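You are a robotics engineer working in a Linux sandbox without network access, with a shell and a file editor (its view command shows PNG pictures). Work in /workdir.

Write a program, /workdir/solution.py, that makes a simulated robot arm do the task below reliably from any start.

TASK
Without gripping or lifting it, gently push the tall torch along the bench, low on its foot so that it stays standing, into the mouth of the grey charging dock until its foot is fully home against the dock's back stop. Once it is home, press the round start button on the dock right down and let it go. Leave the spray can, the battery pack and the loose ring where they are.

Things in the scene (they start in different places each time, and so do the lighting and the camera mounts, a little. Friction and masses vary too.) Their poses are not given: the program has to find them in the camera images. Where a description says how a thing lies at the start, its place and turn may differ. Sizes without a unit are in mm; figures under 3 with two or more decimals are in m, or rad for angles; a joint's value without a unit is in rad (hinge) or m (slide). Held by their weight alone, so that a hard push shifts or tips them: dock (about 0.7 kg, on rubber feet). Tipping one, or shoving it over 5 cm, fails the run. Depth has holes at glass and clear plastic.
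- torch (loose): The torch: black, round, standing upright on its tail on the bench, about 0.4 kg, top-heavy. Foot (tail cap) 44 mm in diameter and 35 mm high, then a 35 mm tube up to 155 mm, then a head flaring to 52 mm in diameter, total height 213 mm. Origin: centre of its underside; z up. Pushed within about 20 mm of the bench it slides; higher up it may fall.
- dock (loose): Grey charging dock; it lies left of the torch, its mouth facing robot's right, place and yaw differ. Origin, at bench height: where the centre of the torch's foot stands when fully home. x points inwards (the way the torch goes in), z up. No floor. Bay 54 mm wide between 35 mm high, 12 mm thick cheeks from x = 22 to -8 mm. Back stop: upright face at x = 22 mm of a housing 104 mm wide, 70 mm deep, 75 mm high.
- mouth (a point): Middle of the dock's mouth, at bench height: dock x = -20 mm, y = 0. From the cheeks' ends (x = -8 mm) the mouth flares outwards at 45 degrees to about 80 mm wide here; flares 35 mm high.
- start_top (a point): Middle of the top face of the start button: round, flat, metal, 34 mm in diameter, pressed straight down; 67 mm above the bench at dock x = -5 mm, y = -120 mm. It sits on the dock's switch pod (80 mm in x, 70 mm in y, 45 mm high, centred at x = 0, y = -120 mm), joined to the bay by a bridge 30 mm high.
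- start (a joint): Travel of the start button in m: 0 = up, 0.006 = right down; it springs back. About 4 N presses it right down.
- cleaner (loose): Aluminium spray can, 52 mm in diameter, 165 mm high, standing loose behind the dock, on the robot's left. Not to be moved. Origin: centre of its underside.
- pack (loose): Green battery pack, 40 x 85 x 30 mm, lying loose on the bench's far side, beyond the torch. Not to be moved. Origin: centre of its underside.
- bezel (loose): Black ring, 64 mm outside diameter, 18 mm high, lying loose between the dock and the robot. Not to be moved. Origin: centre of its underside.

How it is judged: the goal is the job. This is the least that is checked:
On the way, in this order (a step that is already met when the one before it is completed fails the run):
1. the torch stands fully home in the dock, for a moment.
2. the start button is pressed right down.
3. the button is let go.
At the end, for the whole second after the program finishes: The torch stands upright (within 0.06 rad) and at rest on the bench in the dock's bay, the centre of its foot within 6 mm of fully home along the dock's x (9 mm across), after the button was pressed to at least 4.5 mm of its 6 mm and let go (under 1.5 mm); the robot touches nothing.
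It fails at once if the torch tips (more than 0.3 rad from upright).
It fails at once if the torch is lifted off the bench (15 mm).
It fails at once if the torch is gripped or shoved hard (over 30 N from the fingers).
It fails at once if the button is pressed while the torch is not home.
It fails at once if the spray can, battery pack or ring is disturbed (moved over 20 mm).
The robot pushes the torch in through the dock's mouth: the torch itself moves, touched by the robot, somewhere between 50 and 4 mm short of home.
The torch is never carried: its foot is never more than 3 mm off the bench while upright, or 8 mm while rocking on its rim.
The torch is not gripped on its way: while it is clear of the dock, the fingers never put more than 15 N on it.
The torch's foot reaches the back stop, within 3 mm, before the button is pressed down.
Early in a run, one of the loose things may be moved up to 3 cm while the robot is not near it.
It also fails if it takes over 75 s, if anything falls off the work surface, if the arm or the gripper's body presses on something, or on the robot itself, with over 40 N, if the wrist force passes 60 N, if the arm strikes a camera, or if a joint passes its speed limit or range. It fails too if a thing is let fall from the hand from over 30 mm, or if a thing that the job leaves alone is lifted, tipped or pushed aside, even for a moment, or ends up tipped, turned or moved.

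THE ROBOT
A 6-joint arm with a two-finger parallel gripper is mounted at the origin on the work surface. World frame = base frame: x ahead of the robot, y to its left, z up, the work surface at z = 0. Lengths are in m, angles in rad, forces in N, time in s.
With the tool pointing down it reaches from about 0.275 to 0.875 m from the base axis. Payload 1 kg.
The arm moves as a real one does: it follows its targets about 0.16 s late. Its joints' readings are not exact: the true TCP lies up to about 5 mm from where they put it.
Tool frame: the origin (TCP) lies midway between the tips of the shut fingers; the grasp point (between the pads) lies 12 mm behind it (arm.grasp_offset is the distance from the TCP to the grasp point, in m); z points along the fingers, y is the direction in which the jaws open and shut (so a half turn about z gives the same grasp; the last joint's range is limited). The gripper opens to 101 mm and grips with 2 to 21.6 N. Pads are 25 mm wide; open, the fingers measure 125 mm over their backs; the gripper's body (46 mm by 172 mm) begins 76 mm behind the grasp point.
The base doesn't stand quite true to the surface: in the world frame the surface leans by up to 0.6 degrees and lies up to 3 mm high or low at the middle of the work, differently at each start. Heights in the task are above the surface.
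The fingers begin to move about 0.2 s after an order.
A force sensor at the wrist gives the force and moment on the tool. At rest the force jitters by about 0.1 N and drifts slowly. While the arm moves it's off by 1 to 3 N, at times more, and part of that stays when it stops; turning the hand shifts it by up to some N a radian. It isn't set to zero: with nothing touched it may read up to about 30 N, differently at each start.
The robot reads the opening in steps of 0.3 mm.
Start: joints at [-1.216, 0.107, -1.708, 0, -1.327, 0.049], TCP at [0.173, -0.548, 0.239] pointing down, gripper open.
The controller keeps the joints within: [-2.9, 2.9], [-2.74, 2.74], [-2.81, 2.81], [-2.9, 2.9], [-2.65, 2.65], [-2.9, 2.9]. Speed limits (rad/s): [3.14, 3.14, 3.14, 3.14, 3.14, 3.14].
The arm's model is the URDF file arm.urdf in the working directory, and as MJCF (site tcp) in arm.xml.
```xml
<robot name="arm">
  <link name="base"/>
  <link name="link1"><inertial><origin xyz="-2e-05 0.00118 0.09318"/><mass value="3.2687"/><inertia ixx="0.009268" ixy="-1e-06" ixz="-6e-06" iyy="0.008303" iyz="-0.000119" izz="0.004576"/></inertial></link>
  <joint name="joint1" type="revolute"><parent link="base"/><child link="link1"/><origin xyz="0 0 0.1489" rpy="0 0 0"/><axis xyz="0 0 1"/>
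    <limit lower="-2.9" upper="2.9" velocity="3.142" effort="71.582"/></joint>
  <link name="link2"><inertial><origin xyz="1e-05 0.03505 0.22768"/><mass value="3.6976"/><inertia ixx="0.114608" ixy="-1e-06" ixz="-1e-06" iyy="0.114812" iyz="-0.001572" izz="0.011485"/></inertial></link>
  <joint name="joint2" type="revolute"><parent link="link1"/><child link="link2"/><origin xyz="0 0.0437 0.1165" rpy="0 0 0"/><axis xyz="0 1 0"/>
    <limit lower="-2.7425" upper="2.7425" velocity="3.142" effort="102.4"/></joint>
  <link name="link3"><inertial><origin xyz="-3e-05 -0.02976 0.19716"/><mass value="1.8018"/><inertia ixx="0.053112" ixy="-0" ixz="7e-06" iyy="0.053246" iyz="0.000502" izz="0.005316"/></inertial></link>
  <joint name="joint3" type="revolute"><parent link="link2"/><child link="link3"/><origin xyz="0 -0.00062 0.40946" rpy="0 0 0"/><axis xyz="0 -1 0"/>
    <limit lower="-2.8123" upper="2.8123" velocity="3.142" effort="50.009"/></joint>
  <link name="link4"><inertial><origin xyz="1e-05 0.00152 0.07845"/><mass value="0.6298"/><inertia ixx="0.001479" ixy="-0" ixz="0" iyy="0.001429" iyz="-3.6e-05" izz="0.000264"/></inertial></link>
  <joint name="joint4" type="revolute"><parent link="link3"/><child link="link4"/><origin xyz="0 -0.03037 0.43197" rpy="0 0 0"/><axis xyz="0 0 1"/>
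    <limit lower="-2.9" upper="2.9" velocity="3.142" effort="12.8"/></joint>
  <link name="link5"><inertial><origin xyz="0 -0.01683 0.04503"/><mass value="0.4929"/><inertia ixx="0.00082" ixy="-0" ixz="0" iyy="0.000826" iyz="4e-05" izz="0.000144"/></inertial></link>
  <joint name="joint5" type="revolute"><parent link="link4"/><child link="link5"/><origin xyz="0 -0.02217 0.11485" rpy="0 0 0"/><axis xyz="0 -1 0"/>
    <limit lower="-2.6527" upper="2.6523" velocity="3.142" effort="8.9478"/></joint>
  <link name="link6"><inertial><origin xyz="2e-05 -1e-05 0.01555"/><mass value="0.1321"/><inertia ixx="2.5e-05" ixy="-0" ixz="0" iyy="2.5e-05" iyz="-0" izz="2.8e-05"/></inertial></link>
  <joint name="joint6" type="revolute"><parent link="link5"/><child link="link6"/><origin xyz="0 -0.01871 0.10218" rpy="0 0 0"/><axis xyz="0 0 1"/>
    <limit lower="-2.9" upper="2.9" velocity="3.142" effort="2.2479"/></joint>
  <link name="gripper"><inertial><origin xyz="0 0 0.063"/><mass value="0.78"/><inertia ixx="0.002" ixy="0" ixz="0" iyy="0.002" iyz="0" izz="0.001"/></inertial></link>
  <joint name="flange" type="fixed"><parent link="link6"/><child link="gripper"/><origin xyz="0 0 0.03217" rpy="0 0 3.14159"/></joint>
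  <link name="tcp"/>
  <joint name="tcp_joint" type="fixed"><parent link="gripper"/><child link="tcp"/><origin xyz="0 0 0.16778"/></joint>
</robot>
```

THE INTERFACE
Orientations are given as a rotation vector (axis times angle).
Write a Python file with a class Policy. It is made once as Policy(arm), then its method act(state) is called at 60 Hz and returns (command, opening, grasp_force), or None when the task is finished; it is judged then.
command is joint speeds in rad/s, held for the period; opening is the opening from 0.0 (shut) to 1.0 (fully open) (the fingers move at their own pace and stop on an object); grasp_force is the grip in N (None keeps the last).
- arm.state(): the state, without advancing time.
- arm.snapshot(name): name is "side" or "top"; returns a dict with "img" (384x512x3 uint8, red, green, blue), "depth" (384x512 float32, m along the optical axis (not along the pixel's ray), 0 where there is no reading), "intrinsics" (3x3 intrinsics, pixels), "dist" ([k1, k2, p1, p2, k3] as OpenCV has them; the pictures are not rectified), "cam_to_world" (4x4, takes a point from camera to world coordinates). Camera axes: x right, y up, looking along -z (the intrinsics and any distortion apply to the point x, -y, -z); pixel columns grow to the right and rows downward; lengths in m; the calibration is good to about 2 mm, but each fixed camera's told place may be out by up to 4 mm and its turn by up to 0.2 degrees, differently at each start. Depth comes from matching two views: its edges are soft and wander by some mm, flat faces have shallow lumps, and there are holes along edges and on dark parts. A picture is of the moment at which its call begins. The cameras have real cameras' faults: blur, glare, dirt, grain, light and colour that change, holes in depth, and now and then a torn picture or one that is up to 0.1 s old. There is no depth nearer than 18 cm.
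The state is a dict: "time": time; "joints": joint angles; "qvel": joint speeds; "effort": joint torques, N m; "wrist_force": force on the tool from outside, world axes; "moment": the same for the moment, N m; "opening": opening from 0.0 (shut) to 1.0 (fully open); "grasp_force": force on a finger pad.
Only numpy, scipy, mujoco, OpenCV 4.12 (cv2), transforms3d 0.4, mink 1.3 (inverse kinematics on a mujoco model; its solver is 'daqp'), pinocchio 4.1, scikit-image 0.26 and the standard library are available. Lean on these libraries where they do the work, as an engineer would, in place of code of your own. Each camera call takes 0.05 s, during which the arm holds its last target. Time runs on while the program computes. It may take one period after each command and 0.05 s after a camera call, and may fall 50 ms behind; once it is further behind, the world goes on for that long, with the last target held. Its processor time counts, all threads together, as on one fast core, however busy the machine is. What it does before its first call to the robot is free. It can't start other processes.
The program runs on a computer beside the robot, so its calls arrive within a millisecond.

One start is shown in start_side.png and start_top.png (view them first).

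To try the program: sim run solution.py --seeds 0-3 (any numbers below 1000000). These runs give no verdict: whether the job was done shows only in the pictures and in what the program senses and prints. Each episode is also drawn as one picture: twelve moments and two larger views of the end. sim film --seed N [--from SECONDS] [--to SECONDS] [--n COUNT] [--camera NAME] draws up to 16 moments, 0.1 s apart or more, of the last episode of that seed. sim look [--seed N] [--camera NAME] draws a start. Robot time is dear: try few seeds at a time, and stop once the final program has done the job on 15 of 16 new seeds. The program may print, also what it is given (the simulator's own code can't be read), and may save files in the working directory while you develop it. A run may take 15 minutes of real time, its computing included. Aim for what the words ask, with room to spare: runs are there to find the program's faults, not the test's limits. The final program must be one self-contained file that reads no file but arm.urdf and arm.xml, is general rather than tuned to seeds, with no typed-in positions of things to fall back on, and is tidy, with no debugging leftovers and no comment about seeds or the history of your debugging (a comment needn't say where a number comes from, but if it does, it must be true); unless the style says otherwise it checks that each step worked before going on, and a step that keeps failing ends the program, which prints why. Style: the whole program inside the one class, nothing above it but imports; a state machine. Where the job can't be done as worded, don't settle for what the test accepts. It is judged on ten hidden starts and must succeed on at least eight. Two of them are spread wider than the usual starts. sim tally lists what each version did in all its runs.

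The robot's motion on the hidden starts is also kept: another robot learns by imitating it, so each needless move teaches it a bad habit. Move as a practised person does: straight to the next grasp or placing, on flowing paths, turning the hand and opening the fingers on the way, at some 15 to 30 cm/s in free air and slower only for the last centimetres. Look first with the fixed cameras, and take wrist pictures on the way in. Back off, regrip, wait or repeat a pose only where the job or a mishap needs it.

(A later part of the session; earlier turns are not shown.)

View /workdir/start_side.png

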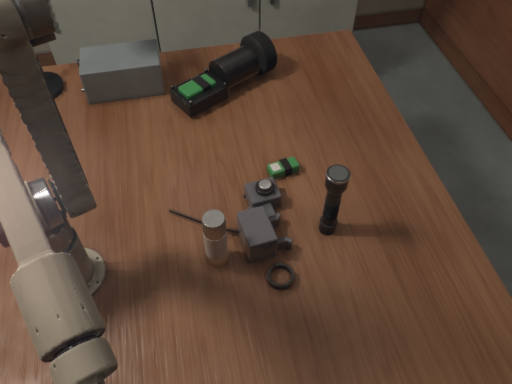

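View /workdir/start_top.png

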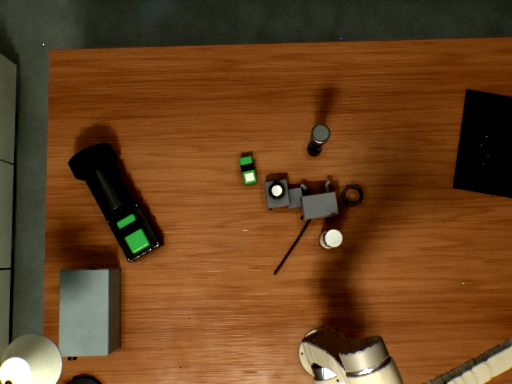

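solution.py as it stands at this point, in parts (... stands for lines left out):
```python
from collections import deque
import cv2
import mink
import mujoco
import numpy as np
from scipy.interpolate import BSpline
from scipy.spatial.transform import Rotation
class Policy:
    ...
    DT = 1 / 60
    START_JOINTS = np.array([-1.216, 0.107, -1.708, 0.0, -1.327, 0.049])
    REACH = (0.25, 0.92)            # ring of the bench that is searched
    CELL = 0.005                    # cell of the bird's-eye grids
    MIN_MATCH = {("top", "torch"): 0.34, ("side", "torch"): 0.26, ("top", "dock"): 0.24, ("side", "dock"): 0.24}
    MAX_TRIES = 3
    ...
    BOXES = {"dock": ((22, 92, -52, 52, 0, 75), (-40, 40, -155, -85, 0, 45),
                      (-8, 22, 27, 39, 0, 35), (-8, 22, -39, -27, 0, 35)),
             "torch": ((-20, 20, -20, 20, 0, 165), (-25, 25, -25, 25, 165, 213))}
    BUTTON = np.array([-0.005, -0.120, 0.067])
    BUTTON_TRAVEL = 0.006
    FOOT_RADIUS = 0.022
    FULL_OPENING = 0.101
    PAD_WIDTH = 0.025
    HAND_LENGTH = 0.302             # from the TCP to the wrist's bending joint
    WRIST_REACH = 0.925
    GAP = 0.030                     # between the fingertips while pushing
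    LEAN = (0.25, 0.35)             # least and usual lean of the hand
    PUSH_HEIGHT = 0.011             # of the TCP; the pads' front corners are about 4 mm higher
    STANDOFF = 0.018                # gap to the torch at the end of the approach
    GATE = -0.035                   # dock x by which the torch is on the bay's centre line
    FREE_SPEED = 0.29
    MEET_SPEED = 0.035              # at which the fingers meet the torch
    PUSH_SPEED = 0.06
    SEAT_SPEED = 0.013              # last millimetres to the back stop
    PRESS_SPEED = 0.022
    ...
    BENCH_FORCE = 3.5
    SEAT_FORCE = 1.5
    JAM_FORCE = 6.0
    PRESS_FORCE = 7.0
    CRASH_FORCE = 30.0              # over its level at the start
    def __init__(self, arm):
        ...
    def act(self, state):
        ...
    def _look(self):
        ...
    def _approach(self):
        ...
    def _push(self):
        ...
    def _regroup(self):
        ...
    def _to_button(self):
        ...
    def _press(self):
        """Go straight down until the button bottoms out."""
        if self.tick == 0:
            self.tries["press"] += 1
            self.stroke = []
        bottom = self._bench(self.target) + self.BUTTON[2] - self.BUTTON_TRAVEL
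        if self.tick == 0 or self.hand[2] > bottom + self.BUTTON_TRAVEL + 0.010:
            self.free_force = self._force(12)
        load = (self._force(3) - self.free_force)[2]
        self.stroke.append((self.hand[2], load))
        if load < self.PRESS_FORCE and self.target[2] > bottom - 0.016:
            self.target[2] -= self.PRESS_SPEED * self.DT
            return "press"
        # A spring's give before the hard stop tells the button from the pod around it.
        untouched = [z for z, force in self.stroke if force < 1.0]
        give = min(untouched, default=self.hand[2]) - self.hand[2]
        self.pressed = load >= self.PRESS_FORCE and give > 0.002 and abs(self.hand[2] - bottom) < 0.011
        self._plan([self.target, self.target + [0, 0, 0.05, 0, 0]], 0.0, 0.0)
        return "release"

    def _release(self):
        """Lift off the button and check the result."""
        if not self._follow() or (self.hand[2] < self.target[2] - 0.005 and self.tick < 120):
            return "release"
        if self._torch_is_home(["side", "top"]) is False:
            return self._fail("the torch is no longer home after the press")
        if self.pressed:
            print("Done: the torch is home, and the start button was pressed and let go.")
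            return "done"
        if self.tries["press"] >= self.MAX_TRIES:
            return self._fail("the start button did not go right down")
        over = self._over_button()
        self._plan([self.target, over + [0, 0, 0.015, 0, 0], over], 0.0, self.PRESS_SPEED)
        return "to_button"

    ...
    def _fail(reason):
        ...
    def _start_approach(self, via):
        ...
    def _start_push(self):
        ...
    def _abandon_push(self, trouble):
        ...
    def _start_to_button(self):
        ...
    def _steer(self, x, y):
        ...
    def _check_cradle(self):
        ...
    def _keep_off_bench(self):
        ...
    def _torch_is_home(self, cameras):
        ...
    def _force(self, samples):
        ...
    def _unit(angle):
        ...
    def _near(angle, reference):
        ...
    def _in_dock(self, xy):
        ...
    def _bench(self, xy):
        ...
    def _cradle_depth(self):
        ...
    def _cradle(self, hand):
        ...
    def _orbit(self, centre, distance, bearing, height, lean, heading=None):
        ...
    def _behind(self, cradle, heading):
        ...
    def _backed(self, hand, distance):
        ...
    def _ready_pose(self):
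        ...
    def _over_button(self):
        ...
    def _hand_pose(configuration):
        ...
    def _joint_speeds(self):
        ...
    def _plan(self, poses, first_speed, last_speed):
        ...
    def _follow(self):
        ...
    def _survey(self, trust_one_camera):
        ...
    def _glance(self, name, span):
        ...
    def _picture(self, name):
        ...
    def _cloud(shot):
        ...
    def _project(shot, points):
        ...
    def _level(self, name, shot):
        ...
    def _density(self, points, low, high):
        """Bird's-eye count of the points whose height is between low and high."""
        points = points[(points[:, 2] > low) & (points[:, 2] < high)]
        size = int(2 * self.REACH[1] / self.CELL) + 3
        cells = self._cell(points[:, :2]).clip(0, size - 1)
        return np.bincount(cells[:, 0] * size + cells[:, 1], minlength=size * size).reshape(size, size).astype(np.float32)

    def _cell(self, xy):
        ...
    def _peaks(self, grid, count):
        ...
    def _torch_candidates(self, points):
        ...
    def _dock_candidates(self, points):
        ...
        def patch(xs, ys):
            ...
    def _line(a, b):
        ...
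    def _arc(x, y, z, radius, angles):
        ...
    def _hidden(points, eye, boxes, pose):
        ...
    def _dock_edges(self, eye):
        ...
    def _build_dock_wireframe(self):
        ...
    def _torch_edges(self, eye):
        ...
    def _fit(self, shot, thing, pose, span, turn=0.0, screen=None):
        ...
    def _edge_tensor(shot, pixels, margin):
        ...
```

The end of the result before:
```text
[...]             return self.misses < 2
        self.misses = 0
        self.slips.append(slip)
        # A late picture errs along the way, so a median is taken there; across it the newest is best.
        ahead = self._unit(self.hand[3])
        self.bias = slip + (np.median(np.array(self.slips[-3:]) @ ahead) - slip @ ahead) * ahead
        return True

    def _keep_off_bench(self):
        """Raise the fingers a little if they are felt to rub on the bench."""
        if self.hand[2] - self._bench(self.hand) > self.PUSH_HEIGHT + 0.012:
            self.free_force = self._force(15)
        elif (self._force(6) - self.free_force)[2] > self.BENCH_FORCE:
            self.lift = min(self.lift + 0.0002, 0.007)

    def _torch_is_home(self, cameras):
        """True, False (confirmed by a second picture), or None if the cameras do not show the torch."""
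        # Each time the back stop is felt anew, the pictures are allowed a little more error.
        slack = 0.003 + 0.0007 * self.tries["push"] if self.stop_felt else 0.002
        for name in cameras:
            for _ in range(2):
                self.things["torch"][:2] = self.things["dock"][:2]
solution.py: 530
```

```bash
cd /workdir; cat > /tmp/e.py <<'E'
exec(open('dev/ed.py').read())
rep('''        return np.bincount(cells[:, 0] * size + cells[:, 1], minlength=size * size).reshape(size, size).astype(np.float32)''','''        counts = np.bincount(cells[:, 0] * size + cells[:, 1], minlength=size * size)
        return counts.reshape(size, size).astype(np.float32)''')
rep('''        give = min(untouched, default=self.hand[2]) - self.hand[2]
        self.pressed = load >= self.PRESS_FORCE and give > 0.002 and''','''        self.give = min(untouched, default=self.hand[2]) - self.hand[2]
        self.pressed = load >= self.PRESS_FORCE and self.give > 0.002 and''')
rep('''        if self._torch_is_home(["side", "top"]) is False:
''','''        home = self._torch_is_home(["side", "top"])
        if home is False:
''')
rep('''            print("Done: the torch is home, and the start button was pressed and let go.")
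''','''            x, y = self._in_dock(self.things["torch"][:2]) * 1e3
            seen = f"seen at dock x = {x:.1f} mm, y = {y:.1f} mm" if home else "not seen"
            print(f"Done: back stop {'felt' if self.stop_felt else 'not felt'}, torch {seen}; "
                  f"the button gave {self.give * 1e3:.1f} mm and was let go.")
''')
save()
E
python /tmp/e.py; sed -n 330,620p solution.py | head -150; sim run solution.py --seeds 100-107
```

```text
        # Each time the back stop is felt anew, the pictures are allowed a little more error.
        slack = 0.003 + 0.0007 * self.tries["push"] if self.stop_felt else 0.002
        for name in cameras:
            for _ in range(2):
                self.things["torch"][:2] = self.things["dock"][:2]
                if "torch" not in self._glance(name, 0.02):
                    break
                x, y = self._in_dock(self.things["torch"][:2])
                if x > -slack and abs(y) < 0.008:
                    return True
            else:
                return False
        return None

    def _force(self, samples):
        return np.mean(list(self.forces)[-samples:], axis=0)

    # ----------------------------------------------------------------- geometry

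    @staticmethod
    def _unit(angle):
        return np.array([np.cos(angle), np.sin(angle)])

    @staticmethod
    def _near(angle, reference):
        """The angle, by whole turns brought nearest to the reference."""
        return reference + (angle - reference + np.pi) % (2 * np.pi) - np.pi

    def _in_dock(self, xy):
        dock = self.things["dock"]
        return np.array([self._unit(dock[2]), self._unit(dock[2] + np.pi / 2)]) @ (xy - dock[:2])

    def _bench(self, xy):
        return self.plane @ [xy[0], xy[1], 1]

    def _cradle_depth(self):
        """From the TCP to the centre of a foot that touches both pads' front corners."""
        return self.PAD_WIDTH / 2 * np.cos(self.lean) + np.sqrt(self.FOOT_RADIUS ** 2 - (self.GAP / 2) ** 2)

    def _cradle(self, hand):
        return hand[:2] + self._cradle_depth() * self._unit(hand[3])

    def _orbit(self, centre, distance, bearing, height, lean, heading=None):
        """Hand pose from which centre lies at a distance and bearing; the hand faces it unless told otherwise."""
        xy = centre - distance * self._unit(bearing)
        return np.r_[xy, self._bench(xy) + height, bearing if heading is None else heading, lean]

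    def _behind(self, cradle, heading):
        return self._orbit(cradle, self._cradle_depth(), heading, self.PUSH_HEIGHT + self.lift, self.lean)

    def _backed(self, hand, distance):
        return hand + np.r_[-distance * self._unit(hand[3]), distance / 4, 0, 0]

    def _ready_pose(self):
        """Hand pose just behind the torch, from which the push begins."""
        torch, yaw = self.things["torch"][:2], self._near(self.things["dock"][2], self.target[3])
        course, heading = self._steer(*self._in_dock(torch))
        return self._behind(torch + self.bias - self.STANDOFF * self._unit(yaw + course), yaw + heading)

    def _over_button(self):
        dock = self.things["dock"]
        bearing = self._near(dock[2] + np.arctan2(-self.BUTTON[1], -self.BUTTON[0]), self.target[3])
        return self._orbit(dock[:2] + self.button_bias, np.hypot(*self.BUTTON[:2]), bearing,
                           self.BUTTON[2] + 0.009, 0.0)

    # ------------------------------------------------------------------- motion

    @staticmethod
    def _hand_pose(configuration):
        tcp = configuration.get_transform_frame_to_world("tcp", "site").as_matrix()
        heading = np.arctan2(-tcp[1, 0], -tcp[0, 0]) % (2 * np.pi)
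        return np.r_[tcp[:3, 3], heading, np.arcsin(-tcp[2, 0])]

    def _joint_speeds(self):
        turn = Rotation.from_euler("ZY", [self.target[3], np.pi - self.target[4]]).as_matrix()
        self.task.set_target(mink.SE3.from_rotation_and_translation(mink.SO3.from_matrix(turn), self.target[:3]))
        speeds = mink.solve_ik(self.commanded, [self.task], self.DT, "daqp", damping=1e-4, limits=self.limits)
        self.commanded.integrate_inplace(speeds, self.DT)
        return speeds

    def _plan(self, poses, first_speed, last_speed):
        """Lay a smooth path from the first pose to the last, rounding those between; one pose a period."""
        poses = np.array(poses)
        poses[:, 3] = self._near(poses[0, 3], self.target[3]) + np.unwrap(poses[:, 3]) - poses[0, 3]
        degree = min(3, len(poses) - 1)
        knots = np.r_[[0] * degree, np.linspace(0, 1, len(poses) - degree + 1), [1] * degree]
        spline, u = BSpline(knots, poses, degree), np.linspace(0, 1, 200)
        points, rate = spline(u), spline(u, 1)
        pace = np.linalg.norm(rate[:, :3], axis=1) + 1e-6
        bend = np.linalg.norm(np.cross(rate[:, :3], np.gradient(rate[:, :3], u, axis=0)), axis=1) / pace ** 3
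        speed = np.minimum(np.sqrt(0.6 / (bend + 1e-6)), 1.5 * pace / (np.abs(rate[:, 3:]).max(1) + 1e-6))
        speed = speed.clip(0.01, self.FREE_SPEED)
        speed[0], speed[-1] = first_speed, last_speed
        steps = np.linalg.norm(np.diff(points[:, :3], axis=0), axis=1)
        for i, step in enumerate(steps):
            speed[i + 1] = min(speed[i + 1], np.sqrt(speed[i] ** 2 + 2 * 0.6 * step))
        for i, step in reversed(list(enumerate(steps))):
            speed[i] = min(speed[i], np.sqrt(speed[i + 1] ** 2 + 2 * 0.3 * step))
        times = np.r_[0, np.cumsum(2 * steps / (speed[1:] + speed[:-1] + 1e-9))]
        self.path = spline(np.interp(np.linspace(0, times[-1], int(times[-1] / self.DT) + 2), times, u))
        self.path_step = 0

    def _follow(self):
        """Aim at the path's next pose; True at its end."""
        self.path_step = min(self.path_step + 1, len(self.path) - 1)
        self.target = self.path[self.path_step].copy()
        return self.path_step == len(self.path) - 1

    # ------------------------------------------------------------ finding things

    def _survey(self, trust_one_camera):
        """Search the whole work area. Each camera is registered to the mean of the two."""
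        shots = {name: self._picture(name) for name in ("top", "side")}
        planes, clouds = zip(*(self._level(name, shot) for name, shot in shots.items()))
        if any(plane is None for plane in planes):
            return False
        points = np.vstack(clouds)
        for thing, guesses, span, turn in (("torch", self._torch_candidates(points), 0.04, 0.0),
                                           ("dock", self._dock_candidates(points), 0.015, 0.1)):
            options = [{name: self._fit(shot, thing, guess, span, turn) for name, shot in shots.items()}
                       for guess in guesses]
            if not options:
                return False
            fits = max(options, key=lambda option: option["top"][1] + 2 * option["side"][1])
            good = {name: pose for name, (pose, match) in fits.items() if match > self.MIN_MATCH[name, thing]}
            apart = fits["top"][0] - fits["side"][0]
            if len(good) < 2 or np.linalg.norm(apart[:2]) > 0.02 or abs(apart[2]) > 0.06:
                if not (good and trust_one_camera):
                    return False
                best = max(good, key=lambda name: fits[name][1])
                good = {best: good[best]}
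            self.things[thing] = np.mean(list(good.values()), axis=0)
            for name in shots:
                self.camera_offset[name, thing] = self.things[thing] - good.get(name, self.things[thing])

        # The cameras' heights err by more than the bench's can, so their reading counts only in part.
        middle = self.things["dock"][:2]
        slope = (planes[0][:2] + planes[1][:2]) / 2
        height = np.clip((0.2 * planes[0] + 0.4 * planes[1]) @ np.r_[middle, 1], -0.003, 0.003)
        self.plane = np.r_[slope, height - slope @ middle]
        return True

    def _glance(self, name, span):
        """Update the torch and dock from one picture; return those that were clearly seen."""
        shot, seen = self._picture(name), []
        for thing, other, turn in (("torch", "dock", 0.0), ("dock", "torch", 0.06)):
            offset = self.camera_offset[name, thing]
            screen = self.BOXES[other], self.things[other] - self.camera_offset[name, other]
            pose, match = self._fit(shot, thing, self.things[thing] - offset, span, turn, screen)
            if match > self.MIN_MATCH[name, thing]:
seed 100: ran (12.3 s, 0.07 s of it while the program computed)
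  peaks (forces smoothed over 0.04 s; joint_speed as a share of its limit): {'wrist_N': 11.75, 'joint_speed': 0.41}
  printed:
    Done: back stop felt, torch seen at dock x = -0.8 mm, y = -1.0 mm; the button gave 5.8 mm and was let go.
seed 101: ran (12.99 s, 0.06 s of it while the program computed)
  peaks (forces smoothed over 0.04 s; joint_speed as a share of its limit): {'wrist_N': 12.56, 'joint_speed': 0.46}
  printed:
    Done: back stop felt, torch seen at dock x = -1.3 mm, y = -0.9 mm; the button gave 5.6 mm and was let go.
seed 102: ran (12.87 s, 0.07 s of it while the program computed)
  peaks (forces smoothed over 0.04 s; joint_speed as a share of its limit): {'wrist_N': 13.09, 'joint_speed': 0.4}
  printed:
    Done: back stop felt, torch seen at dock x = 0.8 mm, y = -0.6 mm; the button gave 5.7 mm and was let go.
seed 103: ran (13.12 s, 0.06 s of it while the program computed)
  peaks (forces smoothed over 0.04 s; joint_speed as a share of its limit): {'wrist_N': 13.22, 'joint_speed': 0.46}
  printed:
    Done: back stop felt, torch seen at dock x = -1.7 mm, y = 0.8 mm; the button gave 5.6 mm and was let go.
seed 104: ran (12.98 s, 0.07 s of it while the program computed)
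  peaks (forces smoothed over 0.04 s; joint_speed as a share of its limit): {'wrist_N': 11.89, 'joint_speed': 0.41}
  printed:
    Done: back stop felt, torch seen at dock x = -0.8 mm, y = 0.2 mm; the button gave 5.7 mm and was let go.
seed 105: ran (13.53 s, 0.07 s of it while the program computed)
  peaks (forces smoothed over 0.04 s; joint_speed as a share of its limit): {'wrist_N': 12.46, 'joint_speed': 0.44}
  printed:
    Done: back stop felt, torch seen at dock x = 0.7 mm, y = -2.2 mm; the button gave 5.4 mm and was let go.
seed 106: ran (12.76 s, 0.06 s of it while the program computed)
  peaks (forces smoothed over 0.04 s; joint_speed as a share of its limit): {'wrist_N': 12.69, 'joint_speed': 0.44}
  printed:
    Done: back stop felt, torch seen at dock x = -0.4 mm, y = 1.1 mm; the button gave 5.7 mm and was let go.
seed 107: ran (13.13 s, 0.07 s of it while the program computed)
  peaks (forces smoothed over 0.04 s; joint_speed as a share of its limit): {'wrist_N': 13.01, 'joint_speed': 0.45}
  printed:
    Done: back stop felt, torch seen at dock x = -1.5 mm, y = -0.1 mm; the button gave 5.9 mm and was let go.
seed 100 drawn, picture: /workdir/pics/film_36_100.png
seed 101 drawn, picture: /workdir/pics/film_36_101.png
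seed 102 drawn, picture: /workdir/pics/film_36_102.png
seed 103 drawn, picture: /workdir/pics/film_36_103.png
seed 104 drawn, picture: /workdir/pics/film_36_104.png
seed 105 drawn, picture: /workdir/pics/film_36_105.png
seed 106 drawn, picture: /workdir/pics/film_36_106.png
seed 107 drawn, picture: /workdir/pics/film_36_107.png
8 run
```

```bash
cd /workdir; sim run solution.py --seeds 108-115 | grep -v "drawn\|printed"; python - <<'E'
import cv2,glob,numpy as np
ims=[]
for s in range(100,116):
    im=cv2.imread(glob.glob(f'pics/film_*_{s}.png')[0]);h=im[675:]
    a=np.hstack([h[110:310,170:370],h[80:280,820:1020]]);a=cv2.resize(a,None,fx=1.25,fy=1.25,interpolation=cv2.INTER_CUBIC)
    b=np.hstack([cv2.resize(im[45:145,110:210],(250,250),interpolation=cv2.INTER_CUBIC),a[:,250:],a[:,:250]]);cv2.putText(b,str(s),(5,22),0,.7,(0,255,255),2);ims.append(b)
cv2.imwrite('dev/a.png',np.vstack([np.hstack(ims[i:i+2]) for i in range(0,16,2)]))
E
sim tally
```

View /workdir/dev/a.png

```text
seed 108: ran (13.93 s, 0.08 s of it while the program computed)
  peaks (forces smoothed over 0.04 s; joint_speed as a share of its limit): {'wrist_N': 11.89, 'joint_speed': 0.42}
    Done: back stop felt, torch seen at dock x = 0.4 mm, y = 0.7 mm; the button gave 5.7 mm and was let go.
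seed 109: ran (13.2 s, 0.07 s of it while the program computed)
  peaks (forces smoothed over 0.04 s; joint_speed as a share of its limit): {'wrist_N': 12.8, 'joint_speed': 0.4}
    Done: back stop felt, torch seen at dock x = -0.3 mm, y = -1.1 mm; the button gave 5.4 mm and was let go.
seed 110: ran (13.47 s, 0.07 s of it while the program computed)
  peaks (forces smoothed over 0.04 s; joint_speed as a share of its limit): {'wrist_N': 11.71, 'joint_speed': 0.43}
    Done: back stop felt, torch seen at dock x = 1.5 mm, y = -0.4 mm; the button gave 5.8 mm and was let go.
seed 111: ran (13.33 s, 0.07 s of it while the program computed)
  peaks (forces smoothed over 0.04 s; joint_speed as a share of its limit): {'wrist_N': 12.39, 'joint_speed': 0.44}
    Done: back stop felt, torch seen at dock x = -1.2 mm, y = -1.0 mm; the button gave 5.6 mm and was let go.
seed 112: ran (13.16 s, 0.06 s of it while the program computed)
  peaks (forces smoothed over 0.04 s; joint_speed as a share of its limit): {'wrist_N': 12.85, 'joint_speed': 0.4}
    Done: back stop felt, torch seen at dock x = 0.4 mm, y = -0.8 mm; the button gave 5.8 mm and was let go.
seed 113: ran (13.13 s)
  peaks (forces smoothed over 0.04 s; joint_speed as a share of its limit): {'wrist_N': 12.65, 'joint_speed': 0.42}
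    Done: back stop felt, torch seen at dock x = -1.5 mm, y = -0.6 mm; the button gave 5.8 mm and was let go.
seed 114: ran (12.75 s, 0.05 s of it while the program computed)
  peaks (forces smoothed over 0.04 s; joint_speed as a share of its limit): {'wrist_N': 12.85, 'joint_speed': 0.46}
    Done: back stop felt, torch seen at dock x = -0.9 mm, y = -2.7 mm; the button gave 5.4 mm and was let go.
seed 115: ran (13.77 s, 0.05 s of it while the program computed)
  peaks (forces smoothed over 0.04 s; joint_speed as a share of its limit): {'wrist_N': 12.0, 'joint_speed': 0.49}
    Done: back stop felt, torch seen at dock x = -0.3 mm, y = -0.5 mm; the button gave 5.9 mm and was let go.
8 run
version 1, dev/grab.py: 12 runs, on seeds 0-11; peak wrist force 1 N, highest fall 0 mm, largest shift of a thing to be left alone 0 mm
version 2, dev/probe.py: 1 runs, on seeds 1; peak wrist force 9 N, highest fall 0 mm, largest shift of a thing to be left alone 0 mm
version 3, dev/logged.py: 2 runs, on seeds 0-1; peak wrist force 14 N, highest fall 0 mm, largest shift of a thing to be left alone 0 mm
version 4, dev/logged.py: 4 runs, on seeds 0,2-4; peak wrist force 14 N, highest fall 0 mm, largest shift of a thing to be left alone 0 mm
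version 5, dev/logged.py: 7 runs, on seeds 5-11; peak wrist force 14 N, highest fall 0 mm, largest shift of a thing to be left alone 0 mm
version 6, dev/fault.py: 1 runs, on seeds 12; peak wrist force 12 N, highest fall 0 mm, largest shift of a thing to be left alone 0 mm
version 7, dev/fault.py: 1 runs, on seeds 13; peak wrist force 12 N, highest fall 0 mm, largest shift of a thing to be left alone 0 mm
version 8, solution.py as it stands: 16 runs, on seeds 100-115; peak wrist force 13 N, highest fall 0 mm, largest shift of a thing to be left alone 0 mm
```

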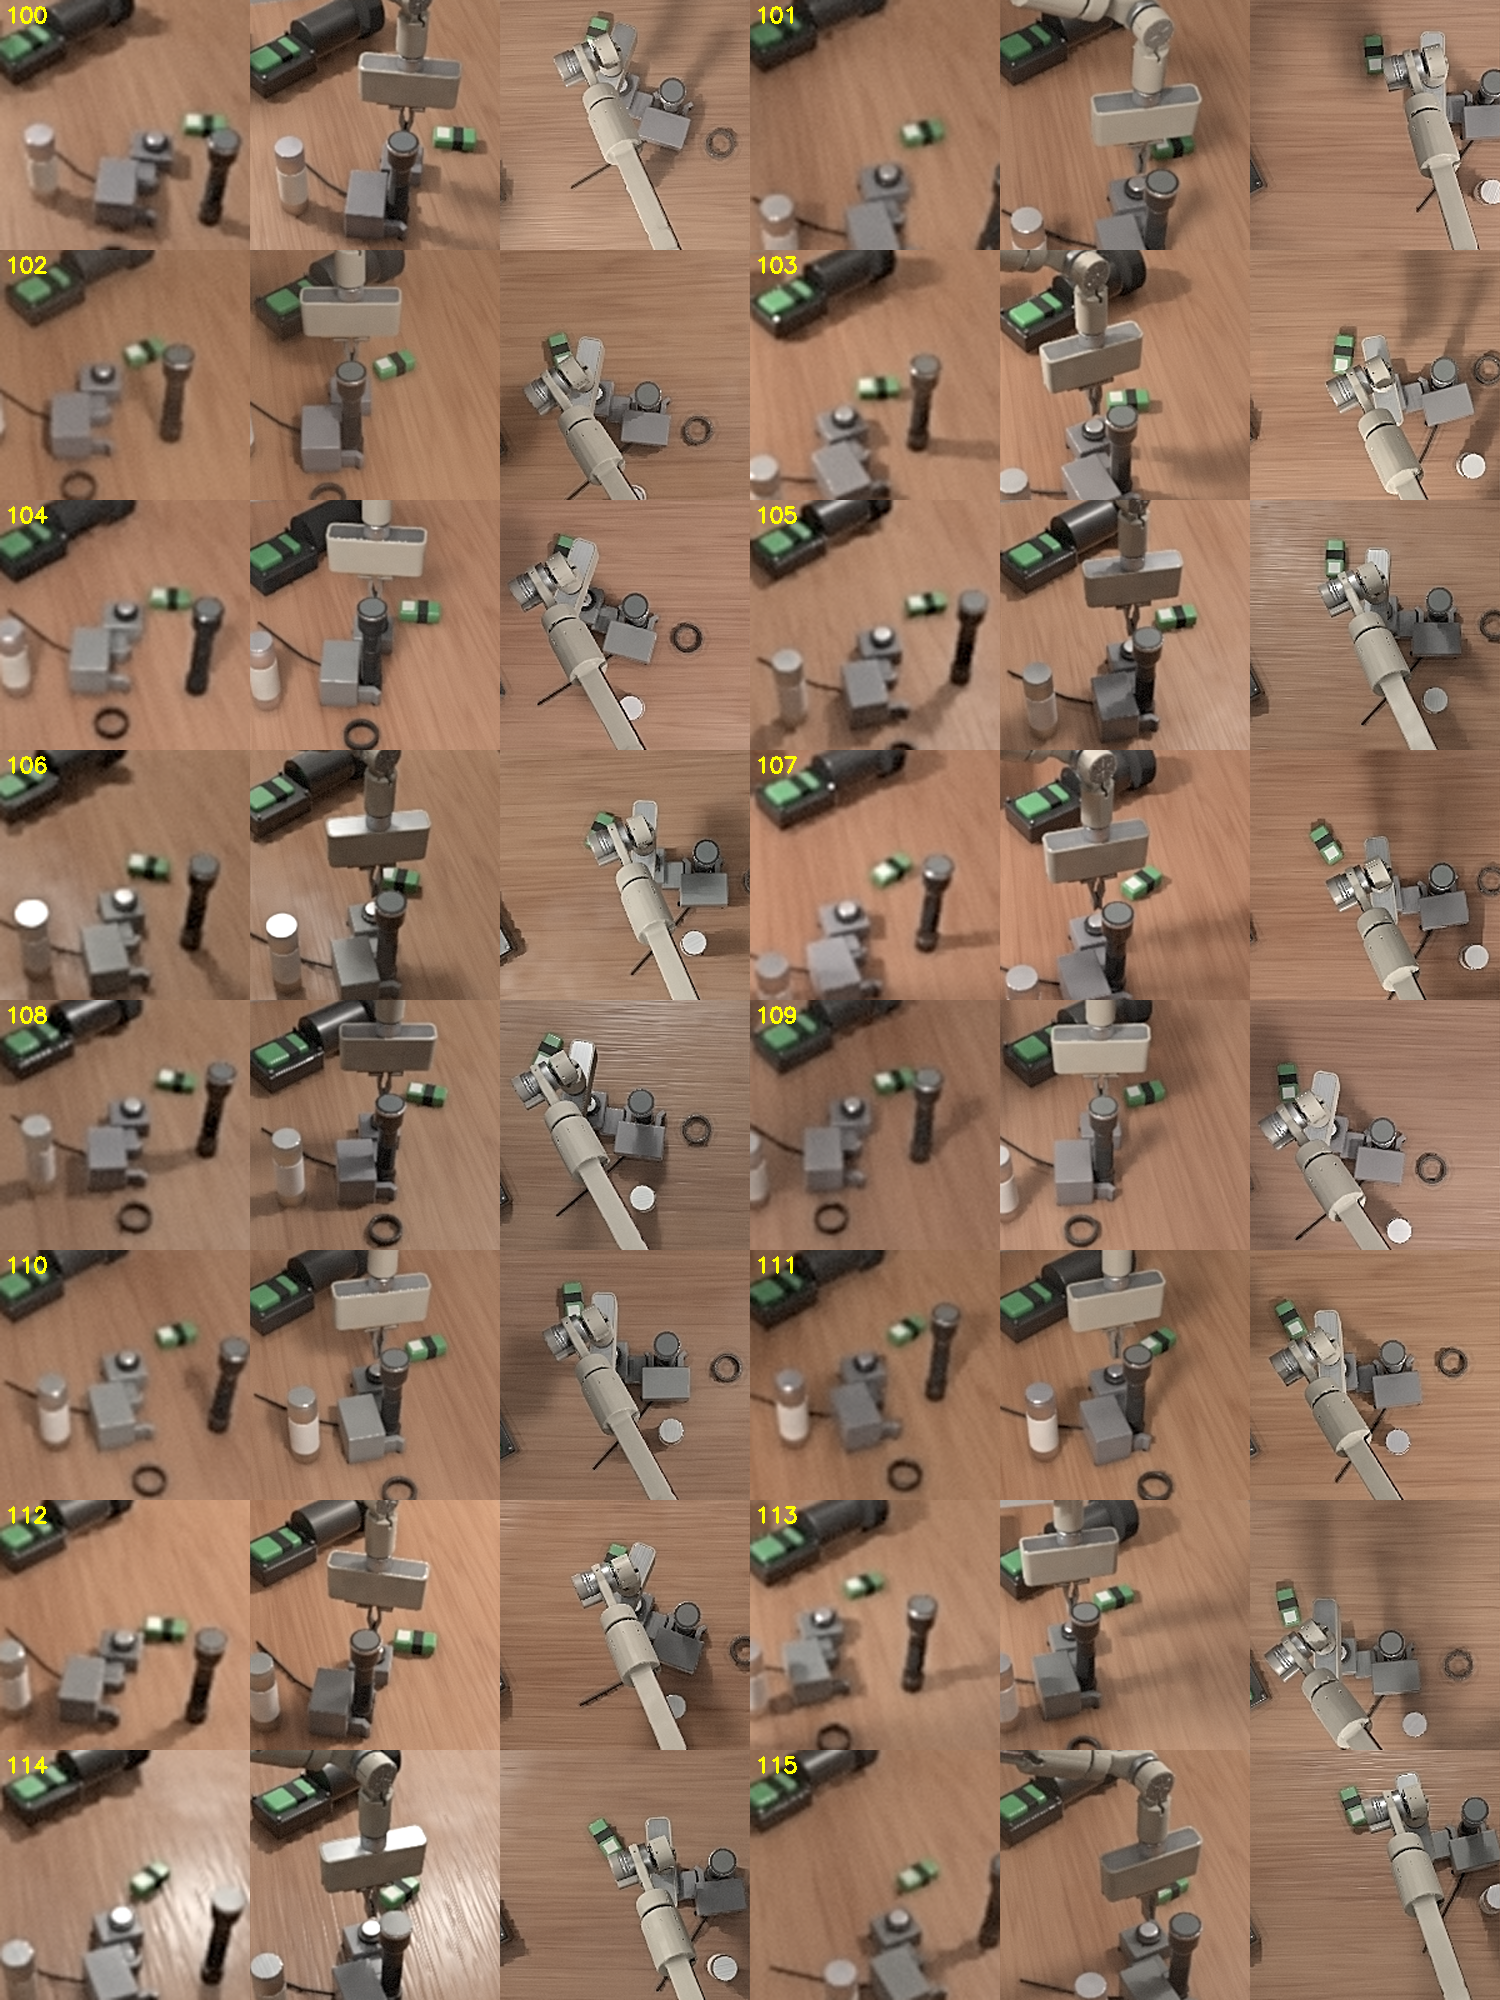

